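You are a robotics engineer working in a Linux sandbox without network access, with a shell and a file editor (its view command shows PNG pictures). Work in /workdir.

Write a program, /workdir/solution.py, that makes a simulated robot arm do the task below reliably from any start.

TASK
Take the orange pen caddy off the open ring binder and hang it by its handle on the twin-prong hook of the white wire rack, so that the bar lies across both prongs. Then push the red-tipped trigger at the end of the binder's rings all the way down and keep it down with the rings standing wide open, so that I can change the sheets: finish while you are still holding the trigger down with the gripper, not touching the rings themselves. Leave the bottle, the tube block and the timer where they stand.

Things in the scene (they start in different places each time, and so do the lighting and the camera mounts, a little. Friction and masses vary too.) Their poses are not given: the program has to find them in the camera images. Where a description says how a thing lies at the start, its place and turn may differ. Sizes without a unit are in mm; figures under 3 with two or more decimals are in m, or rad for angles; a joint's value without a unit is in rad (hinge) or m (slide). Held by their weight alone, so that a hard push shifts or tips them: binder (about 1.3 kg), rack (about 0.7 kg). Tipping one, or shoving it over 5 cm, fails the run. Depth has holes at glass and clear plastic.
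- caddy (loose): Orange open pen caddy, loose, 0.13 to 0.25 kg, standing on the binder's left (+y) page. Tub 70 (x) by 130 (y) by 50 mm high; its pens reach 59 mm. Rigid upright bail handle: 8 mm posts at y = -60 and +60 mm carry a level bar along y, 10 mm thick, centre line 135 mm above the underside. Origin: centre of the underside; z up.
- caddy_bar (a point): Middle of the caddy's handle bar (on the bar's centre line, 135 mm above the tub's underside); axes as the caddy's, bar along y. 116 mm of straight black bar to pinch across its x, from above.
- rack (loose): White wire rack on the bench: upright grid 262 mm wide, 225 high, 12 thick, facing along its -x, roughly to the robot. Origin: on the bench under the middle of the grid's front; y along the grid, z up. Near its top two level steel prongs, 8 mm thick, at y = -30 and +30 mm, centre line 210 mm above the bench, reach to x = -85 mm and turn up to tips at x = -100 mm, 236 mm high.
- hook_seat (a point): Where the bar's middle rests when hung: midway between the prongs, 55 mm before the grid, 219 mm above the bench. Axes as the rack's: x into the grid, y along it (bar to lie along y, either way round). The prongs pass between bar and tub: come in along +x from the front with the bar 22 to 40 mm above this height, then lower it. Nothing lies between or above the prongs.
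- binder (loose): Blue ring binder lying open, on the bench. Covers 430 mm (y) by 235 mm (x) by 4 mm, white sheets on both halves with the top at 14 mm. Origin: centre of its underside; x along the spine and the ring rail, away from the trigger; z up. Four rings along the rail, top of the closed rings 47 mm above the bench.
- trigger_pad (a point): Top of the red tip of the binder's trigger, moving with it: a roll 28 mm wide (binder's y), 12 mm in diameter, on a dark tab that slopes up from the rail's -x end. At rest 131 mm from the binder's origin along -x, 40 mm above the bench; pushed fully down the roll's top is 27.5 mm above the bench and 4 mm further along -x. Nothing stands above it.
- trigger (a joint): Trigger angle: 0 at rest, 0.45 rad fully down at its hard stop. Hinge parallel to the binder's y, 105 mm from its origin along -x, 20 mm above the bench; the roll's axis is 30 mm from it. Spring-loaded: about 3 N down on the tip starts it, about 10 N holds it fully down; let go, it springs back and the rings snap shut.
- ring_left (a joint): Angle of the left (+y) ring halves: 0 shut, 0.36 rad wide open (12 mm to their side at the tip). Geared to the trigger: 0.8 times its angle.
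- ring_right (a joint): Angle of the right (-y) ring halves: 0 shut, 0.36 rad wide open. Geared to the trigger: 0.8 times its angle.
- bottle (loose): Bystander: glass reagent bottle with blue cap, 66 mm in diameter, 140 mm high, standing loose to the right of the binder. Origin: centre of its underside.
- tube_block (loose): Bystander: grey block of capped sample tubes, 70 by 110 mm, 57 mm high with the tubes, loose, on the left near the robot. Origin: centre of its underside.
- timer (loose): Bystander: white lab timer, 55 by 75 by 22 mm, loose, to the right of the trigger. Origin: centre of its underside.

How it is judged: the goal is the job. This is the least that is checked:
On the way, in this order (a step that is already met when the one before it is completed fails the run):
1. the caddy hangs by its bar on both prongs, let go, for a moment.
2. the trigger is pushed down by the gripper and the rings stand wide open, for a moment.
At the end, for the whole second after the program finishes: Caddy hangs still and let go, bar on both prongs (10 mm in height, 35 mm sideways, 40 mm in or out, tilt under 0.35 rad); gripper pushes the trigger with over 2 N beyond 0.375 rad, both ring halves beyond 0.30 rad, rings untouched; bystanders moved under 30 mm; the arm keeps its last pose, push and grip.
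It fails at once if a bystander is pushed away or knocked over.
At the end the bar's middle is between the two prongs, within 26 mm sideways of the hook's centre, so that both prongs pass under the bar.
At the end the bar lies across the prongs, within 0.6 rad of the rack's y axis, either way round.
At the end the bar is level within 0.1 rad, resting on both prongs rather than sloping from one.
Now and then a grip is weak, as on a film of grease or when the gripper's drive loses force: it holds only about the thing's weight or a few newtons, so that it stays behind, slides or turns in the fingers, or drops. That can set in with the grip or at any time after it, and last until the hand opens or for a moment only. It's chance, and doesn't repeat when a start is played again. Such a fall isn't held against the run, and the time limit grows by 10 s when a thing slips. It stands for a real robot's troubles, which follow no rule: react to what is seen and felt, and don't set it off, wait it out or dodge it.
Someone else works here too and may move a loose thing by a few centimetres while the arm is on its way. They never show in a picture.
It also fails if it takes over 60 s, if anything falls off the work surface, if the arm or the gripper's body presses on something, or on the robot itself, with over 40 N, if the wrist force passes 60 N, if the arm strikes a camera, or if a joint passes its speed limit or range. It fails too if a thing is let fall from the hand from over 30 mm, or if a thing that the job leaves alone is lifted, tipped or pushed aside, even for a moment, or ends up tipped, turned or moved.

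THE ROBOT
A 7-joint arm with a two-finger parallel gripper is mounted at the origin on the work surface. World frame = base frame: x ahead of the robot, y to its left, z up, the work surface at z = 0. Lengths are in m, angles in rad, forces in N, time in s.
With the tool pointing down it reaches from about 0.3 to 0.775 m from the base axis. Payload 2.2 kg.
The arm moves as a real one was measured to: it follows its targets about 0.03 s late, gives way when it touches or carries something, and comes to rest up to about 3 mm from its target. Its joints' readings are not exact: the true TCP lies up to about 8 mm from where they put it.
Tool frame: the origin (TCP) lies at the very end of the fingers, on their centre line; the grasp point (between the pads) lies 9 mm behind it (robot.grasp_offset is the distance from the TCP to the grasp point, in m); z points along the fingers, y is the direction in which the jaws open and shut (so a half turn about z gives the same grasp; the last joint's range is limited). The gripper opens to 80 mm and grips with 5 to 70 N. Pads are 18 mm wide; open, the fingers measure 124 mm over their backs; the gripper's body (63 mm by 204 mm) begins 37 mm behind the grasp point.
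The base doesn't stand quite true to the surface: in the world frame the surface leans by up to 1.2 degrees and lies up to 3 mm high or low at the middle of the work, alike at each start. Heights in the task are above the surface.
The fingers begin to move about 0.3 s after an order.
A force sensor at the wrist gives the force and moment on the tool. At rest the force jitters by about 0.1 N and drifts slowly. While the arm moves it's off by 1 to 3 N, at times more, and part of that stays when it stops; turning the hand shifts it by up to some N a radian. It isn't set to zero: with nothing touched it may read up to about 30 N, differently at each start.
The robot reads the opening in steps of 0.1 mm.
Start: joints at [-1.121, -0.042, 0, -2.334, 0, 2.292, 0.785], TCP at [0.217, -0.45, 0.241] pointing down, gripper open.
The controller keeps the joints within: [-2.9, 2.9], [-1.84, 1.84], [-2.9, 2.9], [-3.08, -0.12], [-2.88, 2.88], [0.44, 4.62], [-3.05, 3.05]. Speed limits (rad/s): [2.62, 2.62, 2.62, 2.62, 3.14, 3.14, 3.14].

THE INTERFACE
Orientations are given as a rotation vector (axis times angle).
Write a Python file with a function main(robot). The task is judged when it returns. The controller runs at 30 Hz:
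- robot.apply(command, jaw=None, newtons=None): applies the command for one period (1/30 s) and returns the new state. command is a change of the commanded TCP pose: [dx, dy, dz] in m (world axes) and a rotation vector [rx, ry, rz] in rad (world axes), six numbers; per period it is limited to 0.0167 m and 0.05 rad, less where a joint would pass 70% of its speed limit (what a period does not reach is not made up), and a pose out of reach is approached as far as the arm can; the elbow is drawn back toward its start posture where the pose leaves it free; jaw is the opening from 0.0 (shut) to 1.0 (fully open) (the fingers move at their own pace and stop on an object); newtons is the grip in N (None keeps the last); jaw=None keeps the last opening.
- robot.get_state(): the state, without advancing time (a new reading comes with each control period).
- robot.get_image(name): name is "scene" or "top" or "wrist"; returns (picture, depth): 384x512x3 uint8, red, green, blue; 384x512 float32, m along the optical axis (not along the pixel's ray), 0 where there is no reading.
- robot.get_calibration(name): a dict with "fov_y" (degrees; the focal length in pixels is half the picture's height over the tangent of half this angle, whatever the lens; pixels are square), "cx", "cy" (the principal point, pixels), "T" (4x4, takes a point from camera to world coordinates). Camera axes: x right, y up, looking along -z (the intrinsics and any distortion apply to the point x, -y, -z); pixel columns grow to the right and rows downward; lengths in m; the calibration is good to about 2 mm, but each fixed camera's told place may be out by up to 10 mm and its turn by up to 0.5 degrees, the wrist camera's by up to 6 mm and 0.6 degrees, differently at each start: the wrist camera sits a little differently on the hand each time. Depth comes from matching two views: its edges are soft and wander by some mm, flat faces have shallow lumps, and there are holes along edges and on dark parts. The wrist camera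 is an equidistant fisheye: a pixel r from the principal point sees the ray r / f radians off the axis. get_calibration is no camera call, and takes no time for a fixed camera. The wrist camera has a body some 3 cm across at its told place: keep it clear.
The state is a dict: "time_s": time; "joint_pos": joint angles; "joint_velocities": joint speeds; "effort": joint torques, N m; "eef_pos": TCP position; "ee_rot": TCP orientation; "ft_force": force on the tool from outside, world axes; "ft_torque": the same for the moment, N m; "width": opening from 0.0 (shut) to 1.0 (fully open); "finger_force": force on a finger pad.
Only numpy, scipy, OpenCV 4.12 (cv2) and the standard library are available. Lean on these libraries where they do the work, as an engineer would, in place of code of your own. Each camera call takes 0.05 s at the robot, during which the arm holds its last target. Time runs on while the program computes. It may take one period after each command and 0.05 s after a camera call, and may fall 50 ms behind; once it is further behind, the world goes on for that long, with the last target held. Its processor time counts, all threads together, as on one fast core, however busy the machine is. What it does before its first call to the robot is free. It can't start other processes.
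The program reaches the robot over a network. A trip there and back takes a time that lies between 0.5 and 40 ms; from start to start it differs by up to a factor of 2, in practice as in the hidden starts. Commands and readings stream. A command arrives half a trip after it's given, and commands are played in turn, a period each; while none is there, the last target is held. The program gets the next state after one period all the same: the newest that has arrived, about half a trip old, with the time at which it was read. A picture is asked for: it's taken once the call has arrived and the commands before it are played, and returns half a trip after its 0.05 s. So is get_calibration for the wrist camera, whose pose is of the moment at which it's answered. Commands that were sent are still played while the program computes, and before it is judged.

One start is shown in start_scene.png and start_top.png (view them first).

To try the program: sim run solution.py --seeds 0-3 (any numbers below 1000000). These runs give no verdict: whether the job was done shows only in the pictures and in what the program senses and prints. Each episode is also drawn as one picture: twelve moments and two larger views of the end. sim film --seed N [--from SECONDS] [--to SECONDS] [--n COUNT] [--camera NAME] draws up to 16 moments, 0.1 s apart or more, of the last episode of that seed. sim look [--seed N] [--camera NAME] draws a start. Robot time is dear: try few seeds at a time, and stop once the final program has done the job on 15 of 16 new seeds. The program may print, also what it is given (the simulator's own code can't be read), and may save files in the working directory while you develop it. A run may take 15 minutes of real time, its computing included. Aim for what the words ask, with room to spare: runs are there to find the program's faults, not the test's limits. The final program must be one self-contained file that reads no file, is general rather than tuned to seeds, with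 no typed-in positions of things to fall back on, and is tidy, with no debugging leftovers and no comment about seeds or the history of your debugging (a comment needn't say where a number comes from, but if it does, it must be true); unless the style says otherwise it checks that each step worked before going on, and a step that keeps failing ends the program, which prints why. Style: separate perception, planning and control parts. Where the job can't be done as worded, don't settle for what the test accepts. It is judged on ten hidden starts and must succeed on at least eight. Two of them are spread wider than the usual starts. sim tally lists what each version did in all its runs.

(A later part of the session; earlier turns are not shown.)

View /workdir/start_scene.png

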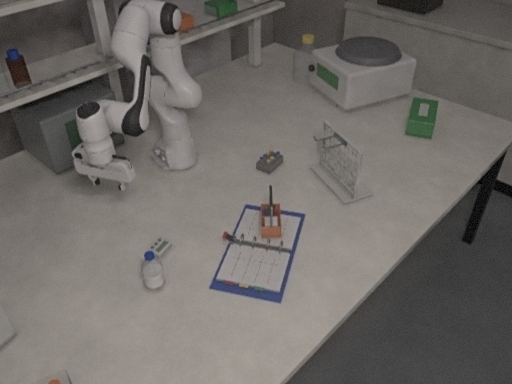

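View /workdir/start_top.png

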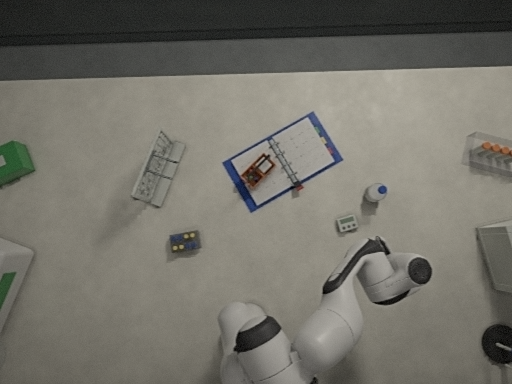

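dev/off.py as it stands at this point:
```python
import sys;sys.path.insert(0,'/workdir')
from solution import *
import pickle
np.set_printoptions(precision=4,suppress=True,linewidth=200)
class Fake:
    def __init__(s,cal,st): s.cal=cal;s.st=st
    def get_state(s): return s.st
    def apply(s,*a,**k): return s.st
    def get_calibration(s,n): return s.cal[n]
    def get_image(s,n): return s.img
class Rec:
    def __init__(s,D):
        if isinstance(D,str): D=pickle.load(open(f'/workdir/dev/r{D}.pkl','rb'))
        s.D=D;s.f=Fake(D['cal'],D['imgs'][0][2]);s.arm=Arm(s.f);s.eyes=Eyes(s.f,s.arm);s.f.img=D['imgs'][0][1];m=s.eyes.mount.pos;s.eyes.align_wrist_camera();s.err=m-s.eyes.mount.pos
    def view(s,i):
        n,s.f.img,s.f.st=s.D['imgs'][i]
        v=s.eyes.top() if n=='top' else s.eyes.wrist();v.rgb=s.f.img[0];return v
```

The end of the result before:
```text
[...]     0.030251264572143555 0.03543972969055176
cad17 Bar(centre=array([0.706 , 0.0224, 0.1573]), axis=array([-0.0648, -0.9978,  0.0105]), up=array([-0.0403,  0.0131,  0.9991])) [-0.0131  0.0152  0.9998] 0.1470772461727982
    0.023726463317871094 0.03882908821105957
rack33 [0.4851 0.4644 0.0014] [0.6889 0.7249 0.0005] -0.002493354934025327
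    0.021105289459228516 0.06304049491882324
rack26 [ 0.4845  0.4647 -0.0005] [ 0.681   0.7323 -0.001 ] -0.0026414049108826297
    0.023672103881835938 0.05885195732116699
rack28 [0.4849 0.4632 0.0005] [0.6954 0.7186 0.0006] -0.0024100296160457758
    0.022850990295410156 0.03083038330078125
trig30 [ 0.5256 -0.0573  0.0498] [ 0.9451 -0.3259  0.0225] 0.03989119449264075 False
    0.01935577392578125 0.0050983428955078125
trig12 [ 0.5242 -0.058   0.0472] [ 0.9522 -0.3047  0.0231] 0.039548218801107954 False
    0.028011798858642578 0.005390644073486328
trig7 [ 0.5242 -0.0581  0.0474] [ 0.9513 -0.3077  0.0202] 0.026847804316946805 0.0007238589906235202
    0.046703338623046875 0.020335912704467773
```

```bash
cd /workdir; cat > dev/go.sh <<'E'
cd /workdir; cat solution.py dev/wrap.py $2 > dev/run.py; sim run dev/run.py --seeds $1
E
bash dev/go.sh 0-1
```

```text
seed 0: ran (31.92 s, 0.07 s of it while the program computed)
  peaks (forces smoothed over 0.04 s; joint_speed as a share of its limit): {'wrist_N': 20.44, 'joint_speed': 0.47}
  printed:
     0.00 [0] wrist_camera_error [-0.0029  0.0029 -0.0031] 
     0.00 [1] survey B [ 0.6497 -0.0973  0.0032] yaw -0.305 z [-0.0062  0.0118] C [0.7058 0.0206 0.1371] R [ 0.4872  0.4638 -0.0045] yaw 0.811 z [-0.0062  0.0118] 
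     3.23 [2] find_caddy [0.7053 0.0235 0.1586] ax [-0.0708 -0.9974  0.0142] up [-0.0354  0.0168  0.9992] 
     3.23 [2] plan_grasp [0.7055 0.0233 0.1476] yaw 1.500 z [ 0.0133 -0.0152] sq True 
     4.82 [3] find_caddy [0.7059 0.0223 0.1576] ax [-0.066  -0.9978  0.0115] up [-0.0321  0.0136  0.9994] 
     7.12 grip_bar None moved [ 0. -0. -0.] dF [ 0.412  -0.0261 -0.3707] w 0.0087 ff 50.0
    hanging the caddy: the caddy slipped out of the fingers
     9.53 [4] find_caddy [0.7061 0.0189 0.1588] ax [-0.0781 -0.9969  0.0085] up [-0.0279  0.0107  0.9996] 
     9.53 [4] plan_grasp [0.7062 0.0188 0.1478] yaw 1.493 z [ 0.0136 -0.0095] sq True 
    10.62 [5] find_caddy [0.7062 0.0188 0.1573] ax [-0.0781 -0.9969  0.0048] up [-0.0275  0.007   0.9996] 
    12.36 grip_bar None moved [ 0.     -0.0001  0.    ] dF [ 0.4937  0.1376 -0.5348] w 0.0087 ff 50.0
    15.91 [6] find_held_bar (array([ 0.0022, -0.    , -0.0119]), array([ 0.9999, -0.    ,  0.0137])) 
    15.91 [6] find_rack [0.4879 0.4684 0.0002] yaw 0.818 z [-0.0154  0.0134] 
    18.76 [7] find_held_bar (array([ 0.0022, -0.    , -0.0119]), array([ 0.9999, -0.    ,  0.0155])) 
    hanging the caddy: the hook's prongs are not in view
    19.59 lower_until True moved [-0.0007 -0.0006 -0.03  ] dF [-1.6029 -1.8229  9.3189] w 0.0087 ff 50.0
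    21.52 [8] find_rack [0.4843 0.4634 0.0016] yaw 0.806 z [-0.0145  0.012 ] 
    21.52 [8] find_caddy [0.447  0.4294 0.22  ] ax [-0.7243  0.6894 -0.0128] up [-0.0088  0.0093  0.9999] 
    21.52 [8] hangs_well True [ 0.005  -0.0007 -0.0005] [-0.0036  1.      0.006 ] [ 0.0019 -0.006   1.    ]
    The caddy hangs on both prongs.
    25.40 [9] find_trigger [ 0.5252 -0.0576  0.0487] yaw -0.320 z [-0.0215  0.006 ] 
    26.93 [10] find_trigger [ 0.5246 -0.0583  0.0478] yaw -0.314 z [-0.0275  0.0093] 
    30.46 press None moved [ 0.0001  0.0002 -0.0207] dF [-7.4154  2.0511 19.0744] w 0.0005 ff 9.5
    30.54 [11] ring_gap 0.021139884459938384 
    Holding the trigger down with the rings wide open.
    tag 94674
seed 1: ran (25.56 s, 0.05 s of it while the program computed)
  peaks (forces smoothed over 0.04 s; joint_speed as a share of its limit): {'wrist_N': 20.6, 'joint_speed': 0.37}
  printed:
     0.00 [0] wrist_camera_error [-0.0026 -0.0037 -0.0014] 
     0.00 [1] survey B [ 0.6205  0.0422 -0.0044] yaw 0.066 z [-0.006   0.0048] C [0.5991 0.155  0.1299] R [ 0.5001  0.4464 -0.0071] yaw 1.049 z [-0.006   0.0048] 
     3.21 [2] find_caddy [0.6102 0.1468 0.1549] ax [-0.0272 -0.9996  0.0109] up [-0.0462  0.0122  0.9989] 
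     3.21 [2] plan_grasp [0.6104 0.1467 0.1439] yaw 1.544 z [ 0.0188 -0.0114] sq True 
     4.77 [3] find_caddy [0.6098 0.1446 0.1546] ax [-0.0225 -0.9997  0.0048] up [-0.0286  0.0054  0.9996] 
     7.07 grip_bar None moved [ 0.  0. -0.] dF [-0.5327 -0.1099  0.2179] w 0.0087 ff 50.0
     9.90 [4] find_held_bar (array([ 0.0038, -0.    , -0.0094]), array([0.9996, 0.    , 0.0295])) 
     9.90 [4] find_rack [0.5183 0.4342 0.0015] yaw 1.049 z [-0.0211  0.0102] 
    13.09 [5] find_held_bar (array([ 0.0037, -0.    , -0.0094]), array([ 0.9995, -0.    ,  0.0327])) 
    hanging the caddy: the hook's prongs are not in view
    13.93 lower_until True moved [-0.0008 -0.0006 -0.0299] dF [-5.0095 -4.0255 16.0104] w 0.0087 ff 50.0
    15.89 [6] find_rack [0.5177 0.4281 0.0018] yaw 1.046 z [-0.0209  0.0095] 
    15.89 [6] find_caddy [0.4878 0.3865 0.2204] ax [-0.8641  0.503  -0.0194] up [-0.0225 -0.      0.9997] 
    15.89 [6] hangs_well True [ 0.0045 -0.     -0.0002] [0.0021 1.     0.0034] [-0.009  -0.0034  1.    ]
    The caddy hangs on both prongs.
    19.68 [7] find_trigger [0.5019 0.0184 0.0468] yaw 0.041 z [-0.0175  0.0104] 
    21.18 [8] find_trigger [0.5022 0.0181 0.0463] yaw 0.043 z [-0.0188  0.0094] 
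    24.11 press None moved [-0.0001 -0.0001 -0.0207] dF [-8.6834 -0.2972 18.4158] w 0.0005 ff 9.4
    24.21 [9] ring_gap 0.02183227433489084 
    Holding the trigger down with the rings wide open.
    tag 94674
seed 0 drawn, picture: /workdir/pics/film_4_0.png
seed 1 drawn, picture: /workdir/pics/film_4_1.png
2 run
```

View /workdir/pics/film_4_0.png

```bash
cd /workdir; cat > dev/sh.py <<'E'
from off import *
r=Rec(sys.argv[1]);a=[];b=[]
for i in map(int,sys.argv[2:]):
    v=r.view(i)
    c=cv2.applyColorMap(np.uint8(np.clip((v.height+.02)/(.29),0,1)*255),cv2.COLORMAP_JET);c[~v.valid]=0
    a.append(v.rgb[...,::-1]);b.append(c)
cv2.imwrite('/workdir/dev/v.png',np.vstack([np.hstack(a),np.hstack(b)]))
E
python3 dev/sh.py 94674 4 5 6 9; cat > dev/lg.py <<'E'
from off import *
D=pickle.load(open(f'/workdir/dev/r{sys.argv[1]}.pkl','rb'));t0,t1=map(float,sys.argv[2:4]);k=int(sys.argv[4]) if len(sys.argv)>4 else 1
p=D['imgs'][0][2]['eef_pos'].copy()
for i,(c,kw,s) in enumerate(D['log']):
    p+=c[:3]
    if t0<=s['time_s']<=t1 and i%k==0: print(f"{s['time_s']:.2f}",np.round(c[:3]*1e3,2),np.round(s['eef_pos']*1e3,1),np.round(s['ft_force'],1),round(s['width']*80,1),round(s['finger_force'],1),round(abs(s['joint_velocities']).max(),3))
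E
python3 dev/lg.py 94674 21 25 2;  python3 dev/lg.py 94674 13.4 14.5
```

View /workdir/dev/v.png

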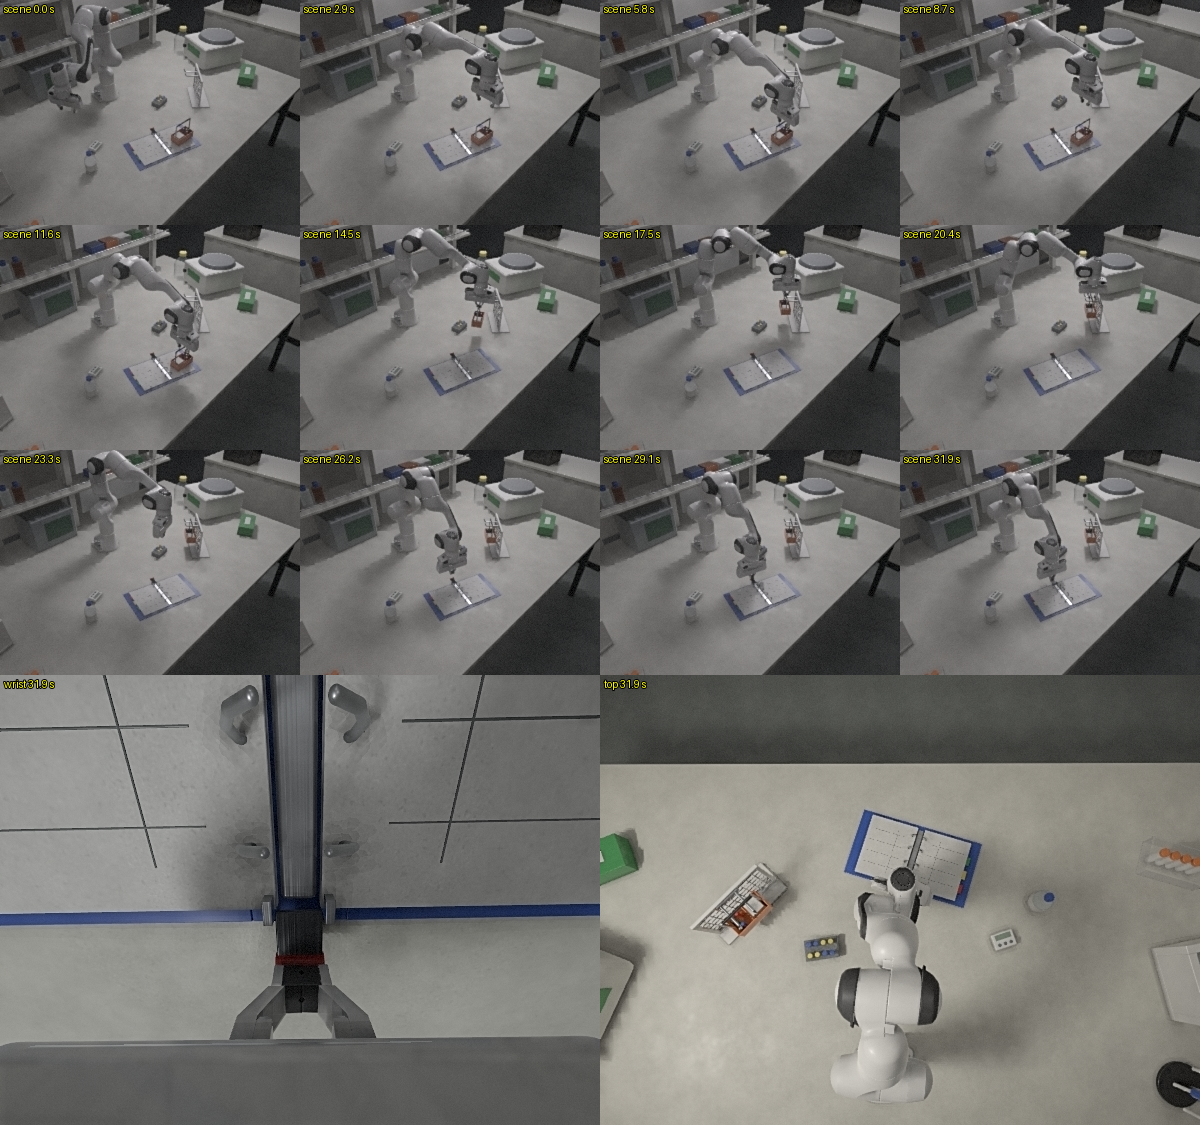

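```text
21.06 [0. 0. 0.] [448.8 429.  300. ] [ 2.4  3.3 -7.6] 30.0 0.0 0.029
21.12 [0. 0. 0.] [448.6 428.9 300.4] [ 2.5  3.7 -7.6] 30.0 0.0 0.014
21.19 [ 0.05 -0.1  -0.  ] [448.5 428.8 300.3] [ 2.7  3.6 -7.9] 30.0 0.0 0.017
21.26 [ 0.08 -0.15 -0.  ] [448.5 428.7 300.2] [ 2.8  3.5 -7.8] 30.0 0.0 0.061
21.32 [ 0.02 -0.03 -0.  ] [448.8 428.5 300.2] [ 2.6  3.6 -8. ] 30.0 0.0 0.065
21.39 [0. 0. 0.] [448.5 428.7 300.2] [ 2.2  4.  -7.9] 30.0 0.0 0.02
21.52 [0. 0. 0.] [448.6 428.6 300.2] [ 2.4  3.8 -7.9] 30.0 0.0 0.008
21.58 [ 0.01 -0.07  0.  ] [448.8 428.4 300.2] [ 2.5  3.9 -8.1] 30.0 0.0 0.008
21.65 [ 0.14 -0.89  0.02] [449.  428.1 300.1] [ 2.3  4.6 -7.9] 30.0 0.0 0.111
21.72 [ 0.43 -2.82  0.05] [449.7 426.3 299.8] [ 2.1  5.1 -7.8] 30.0 0.0 0.376
21.78 [ 0.81 -5.28  0.09] [451.  420.1 299.4] [ 2.6  7.4 -8.2] 30.0 0.0 0.685
21.85 [ 1.1  -7.21  0.12] [453.4 408.4 299.7] [ 4.2  5.5 -6.1] 28.8 0.0 0.881
21.92 [ 1.23 -8.03  0.14] [456.5 391.9 300.7] [ 2.6  5.7 -5.6] 23.9 0.0 0.934
21.98 [ 1.24 -8.1   0.14] [459.6 373.1 301.8] [ 1.6  3.  -7.8] 17.6 0.0 0.925
22.05 [ 1.24 -8.1   0.14] [462.  355.3 302.6] [ 2.2  2.8 -7.6] 11.1 0.0 0.962
22.12 [ 1.24 -8.1   0.14] [463.9 339.5 302.6] [ 2.9  2.8 -7.9] 4.5 0.0 1.002
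22.18 [ 1.24 -8.1   0.14] [465.7 324.4 302.3] [ 2.1  4.5 -9.5] 1.1 0.0 0.994
22.25 [ 1.24 -8.1   0.14] [468.1 308.8 302.1] [ 0.6  3.9 -7.3] 0.5 0.0 0.962
22.32 [ 1.24 -8.1   0.14] [470.7 292.3 302.4] [ 2.9  5.9 -7.1] 0.5 0.0 0.935
22.38 [ 1.24 -8.1   0.14] [473.3 275.6 302.9] [ 1.8  5.2 -8.5] 0.5 0.0 0.93
22.45 [ 1.24 -8.1   0.14] [475.6 259.2 303.4] [ 1.6  5.2 -8. ] 0.5 0.0 0.943
22.52 [ 1.24 -8.1   0.14] [477.8 243.2 303.6] [ 1.6  5.8 -7.2] 0.5 0.0 0.955
22.58 [ 1.24 -8.1   0.14] [480.1 227.2 303.7] [ 0.4  4.5 -7.5] 0.5 0.0 0.943
22.65 [ 1.24 -8.1   0.14] [482.5 211.  303.8] [-0.   4.5 -7.2] 0.5 0.0 0.927
22.72 [ 1.24 -8.1   0.14] [485.  194.6 304.1] [ 1.5  4.1 -7.6] 0.5 0.0 0.917
22.78 [ 1.24 -8.1   0.14] [487.4 178.3 304.4] [ 0.8  3.6 -9.3] 0.5 0.0 0.913
22.85 [ 1.24 -8.1   0.14] [489.7 162.  304.7] [ 3.2  5.2 -9. ] 0.5 0.0 0.91
22.92 [ 1.24 -8.1   0.14] [492.1 145.8 304.9] [ 1.1  5.3 -6.1] 0.5 0.0 0.905
22.98 [ 1.24 -8.1   0.14] [494.4 129.7 305.2] [-1.2  5.1 -9.4] 0.5 0.0 0.895
23.05 [ 1.24 -8.1   0.14] [496.8 113.4 305.4] [-0.3  3.9 -6.1] 0.5 0.0 0.888
23.12 [ 1.24 -8.1   0.14] [499.2  97.2 305.6] [ 0.7  5.8 -7.6] 0.5 0.0 0.881
23.18 [ 1.24 -8.1   0.14] [501.6  81.  305.9] [ 0.   5.3 -9.2] 0.5 0.0 0.874
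23.25 [ 1.24 -8.1   0.14] [504.   64.8 306. ] [ 1.5  4.6 -7.2] 0.5 0.0 0.87
23.32 [ 1.24 -8.1   0.14] [505.9  48.6 306. ] [ 1.5  4.9 -8.6] 0.5 0.0 0.87
23.38 [ 1.24 -8.1   0.14] [507.6  32.4 306.4] [ 1.6  4.7 -7.7] 0.5 0.0 0.868
23.45 [ 1.24 -8.1   0.14] [509.6  16.1 307.3] [ 0.5  4.9 -7.4] 0.5 0.0 0.865
23.52 [ 1.24 -8.1   0.14] [512.   -0.2 307.9] [ 1.4  7.4 -8.6] 0.5 0.0 0.866
23.58 [ 1.23 -8.03  0.14] [514.6 -16.5 307.9] [ 3.7  5.9 -7.3] 0.5 0.0 0.862
23.65 [ 1.1  -7.21  0.12] [517.2 -32.6 307.6] [ 0.9  4.5 -9.3] 0.5 0.0 0.765
23.72 [ 0.81 -5.28  0.09] [519.4 -46.7 307.6] [ 1.1  3.9 -6.6] 0.5 0.0 0.515
23.78 [ 0.43 -2.82  0.05] [521.  -56.4 307.8] [ 3.4  4.1 -7. ] 0.5 0.0 0.25
23.85 [ 0.14 -0.89  0.02] [521.8 -60.5 308.1] [ 2.6  3.7 -7.7] 0.5 0.0 0.082
23.92 [ 0.01 -0.07  0.  ] [522.  -59.8 308.3] [ 2.   3.9 -8.2] 0.5 0.0 0.11
23.98 [-0.    0.01 -0.48] [522.2 -57.4 308.3] [ 2.1  5.2 -7.8] 0.5 0.0 0.119
24.05 [-0.02  0.03 -2.46] [522.1 -56.4 307.6] [ 1.8  6.1 -7.2] 0.5 0.0 0.097
24.12 [-0.04  0.08 -5.75] [521.2 -57.  303.2] [ 2.2  5.5 -5.7] 0.5 0.0 0.234
24.18 [-0.06  0.12 -9.04] [520.6 -57.9 291.5] [ 1.7  4.7 -4.4] 0.5 0.0 0.583
24.25 [ -0.08   0.14 -11.02] [520.1 -57.8 271.1] [ 3.3  5.  -5.2] 0.5 0.0 0.877
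24.32 [ -0.08   0.15 -11.4 ] [519.8 -57.  244.8] [ 1.1  4.5 -6.3] 0.5 0.0 1.013
24.38 [ -0.07   0.13 -10.24] [519.8 -56.3 218.5] [  0.8   5.2 -10. ] 0.5 0.0 0.943
24.45 [-0.05  0.1  -7.49] [520.2 -56.  197. ] [ 0.3  4.2 -9.6] 0.5 0.0 0.704
24.52 [-0.03  0.05 -4.01] [520.8 -56.1 183.2] [  1.4   3.5 -10. ] 0.5 0.0 0.387
24.58 [-0.01  0.02 -1.26] [521.4 -56.2 178. ] [ 2.1  5.  -9.5] 0.5 0.0 0.088
24.65 [-0.   0.  -0.1] [521.9 -56.3 179. ] [ 1.6  5.1 -8.3] 0.5 0.0 0.077
24.72 [0. 0. 0.] [522.2 -56.2 181.5] [ 1.2  4.7 -7.6] 0.5 0.0 0.077
24.78 [0. 0. 0.] [521.8 -56.1 182.6] [ 1.4  5.  -7.4] 0.5 0.0 0.07
24.85 [0. 0. 0.] [521.5 -55.9 182.4] [ 2.   4.9 -8.3] 0.5 0.0 0.072
24.92 [0. 0. 0.] [521.4 -55.7 182.2] [ 1.8  5.  -8.2] 0.5 0.0 0.067
24.98 [0. 0. 0.] [521.4 -55.7 182.2] [ 1.8  4.9 -8. ] 0.5 0.0 0.066
13.43 [-3.53  3.54 -0.09] [703.6  21.  242.2] [ 4.1  2.5 -9.3] 8.7 50.0 0.296
13.46 [-4.61  4.61 -0.12] [701.1  24.2 242. ] [ 4.1  1.9 -8.7] 8.7 50.0 0.48
13.49 [-5.56  5.56 -0.15] [697.2  28.9 241.9] [  3.    1.6 -10.7] 8.7 50.0 0.674
13.53 [-6.29  6.3  -0.17] [691.9  35.1 241.9] [  3.1   2.7 -11.2] 8.7 50.0 0.844
13.56 [-6.77  6.78 -0.18] [685.4  42.4 242.1] [  3.1   2.5 -10.7] 8.7 50.0 0.974
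13.59 [-7.01  7.01 -0.19] [678.   50.5 242.4] [  3.4   2.6 -11.8] 8.7 50.0 1.047
13.62 [-7.07  7.08 -0.19] [670.1  59.1 242.9] [  0.9   3.8 -11.4] 8.7 50.0 1.062
13.66 [-7.07  7.08 -0.19] [661.9  67.6 243.3] [ 1.5  3.6 -9.8] 8.7 50.0 1.036
13.69 [-7.07  7.08 -0.19] [653.9  75.8 243.5] [  1.7   5.2 -10. ] 8.7 50.0 0.977
13.72 [-7.07  7.08 -0.19] [646.1  83.5 243.6] [-0.   5.1 -9.8] 8.7 50.0 0.911
13.76 [-7.07  7.08 -0.19] [638.6  90.5 243.4] [ 1.7  3.9 -9.2] 8.7 50.0 0.846
13.79 [-7.07  7.08 -0.19] [631.5  97.  242.9] [ 0.6  1.6 -8.5] 8.7 50.0 0.792
13.82 [-7.07  7.08 -0.19] [624.6 103.3 242.4] [  0.3   2.8 -10.2] 8.7 50.0 0.75
13.86 [-7.07  7.08 -0.19] [617.9 109.5 241.7] [  1.    3.4 -10.2] 8.7 50.0 0.717
13.89 [-7.07  7.08 -0.19] [611.1 116.  241.1] [  2.    2.  -10.7] 8.7 50.0 0.693
13.93 [-7.07  7.08 -0.19] [604.3 122.7 240.7] [  1.6   1.4 -10. ] 8.7 50.0 0.679
13.96 [-7.07  7.08 -0.19] [597.3 129.9 240.4] [ 0.1  2.2 -8.5] 8.7 50.0 0.661
13.99 [-7.07  7.08 -0.19] [590.1 137.3 240.2] [ 0.8  3.4 -7.8] 8.7 50.0 0.646
14.03 [-7.07  7.08 -0.19] [582.9 144.8 240.2] [ 0.5  2.4 -9.8] 8.7 50.0 0.63
14.06 [-7.07  7.08 -0.19] [575.5 152.4 240.2] [ 2.4  5.5 -9.1] 8.7 50.0 0.61
14.09 [-7.07  7.08 -0.19] [568.2 159.8 240.2] [ 0.6  4.5 -8.1] 8.7 50.0 0.591
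14.12 [-7.07  7.08 -0.19] [560.9 167.  240.2] [ 2.2  4.3 -9.4] 8.7 50.0 0.57
14.16 [-7.07  7.08 -0.19] [553.6 174.1 240.1] [ 1.9  5.5 -9.6] 8.7 50.0 0.546
14.19 [-7.07  7.08 -0.19] [546.5 181.  239.9] [  1.8   3.8 -10.2] 8.7 50.0 0.524
14.22 [-7.07  7.08 -0.19] [539.4 187.7 239.6] [  3.    4.  -10.4] 8.7 50.0 0.504
14.26 [-7.07  7.08 -0.19] [532.4 194.5 239.3] [  2.7   2.4 -11.4] 8.7 50.0 0.48
14.29 [-7.07  7.08 -0.19] [525.4 201.4 239. ] [ 2.8  3.8 -9.1] 8.7 50.0 0.457
14.32 [-7.07  7.08 -0.19] [518.4 208.3 238.7] [  2.4   3.9 -10.2] 8.7 50.0 0.435
14.36 [-7.07  7.08 -0.19] [511.3 215.4 238.4] [  2.4   2.7 -10.2] 8.7 50.0 0.416
14.39 [-7.07  7.08 -0.19] [504.2 222.5 238.2] [ 3.   2.5 -9.8] 8.7 50.0 0.397
14.43 [-7.07  7.08 -0.19] [497.1 229.6 238. ] [  1.8   3.5 -10.8] 8.7 50.0 0.379
14.46 [-7.07  7.08 -0.19] [489.9 236.7 237.9] [  2.4   3.2 -10.4] 8.7 50.0 0.36
14.49 [-7.07  7.08 -0.19] [482.8 243.8 237.7] [ 2.4  4.2 -9.3] 8.7 50.0 0.34
```

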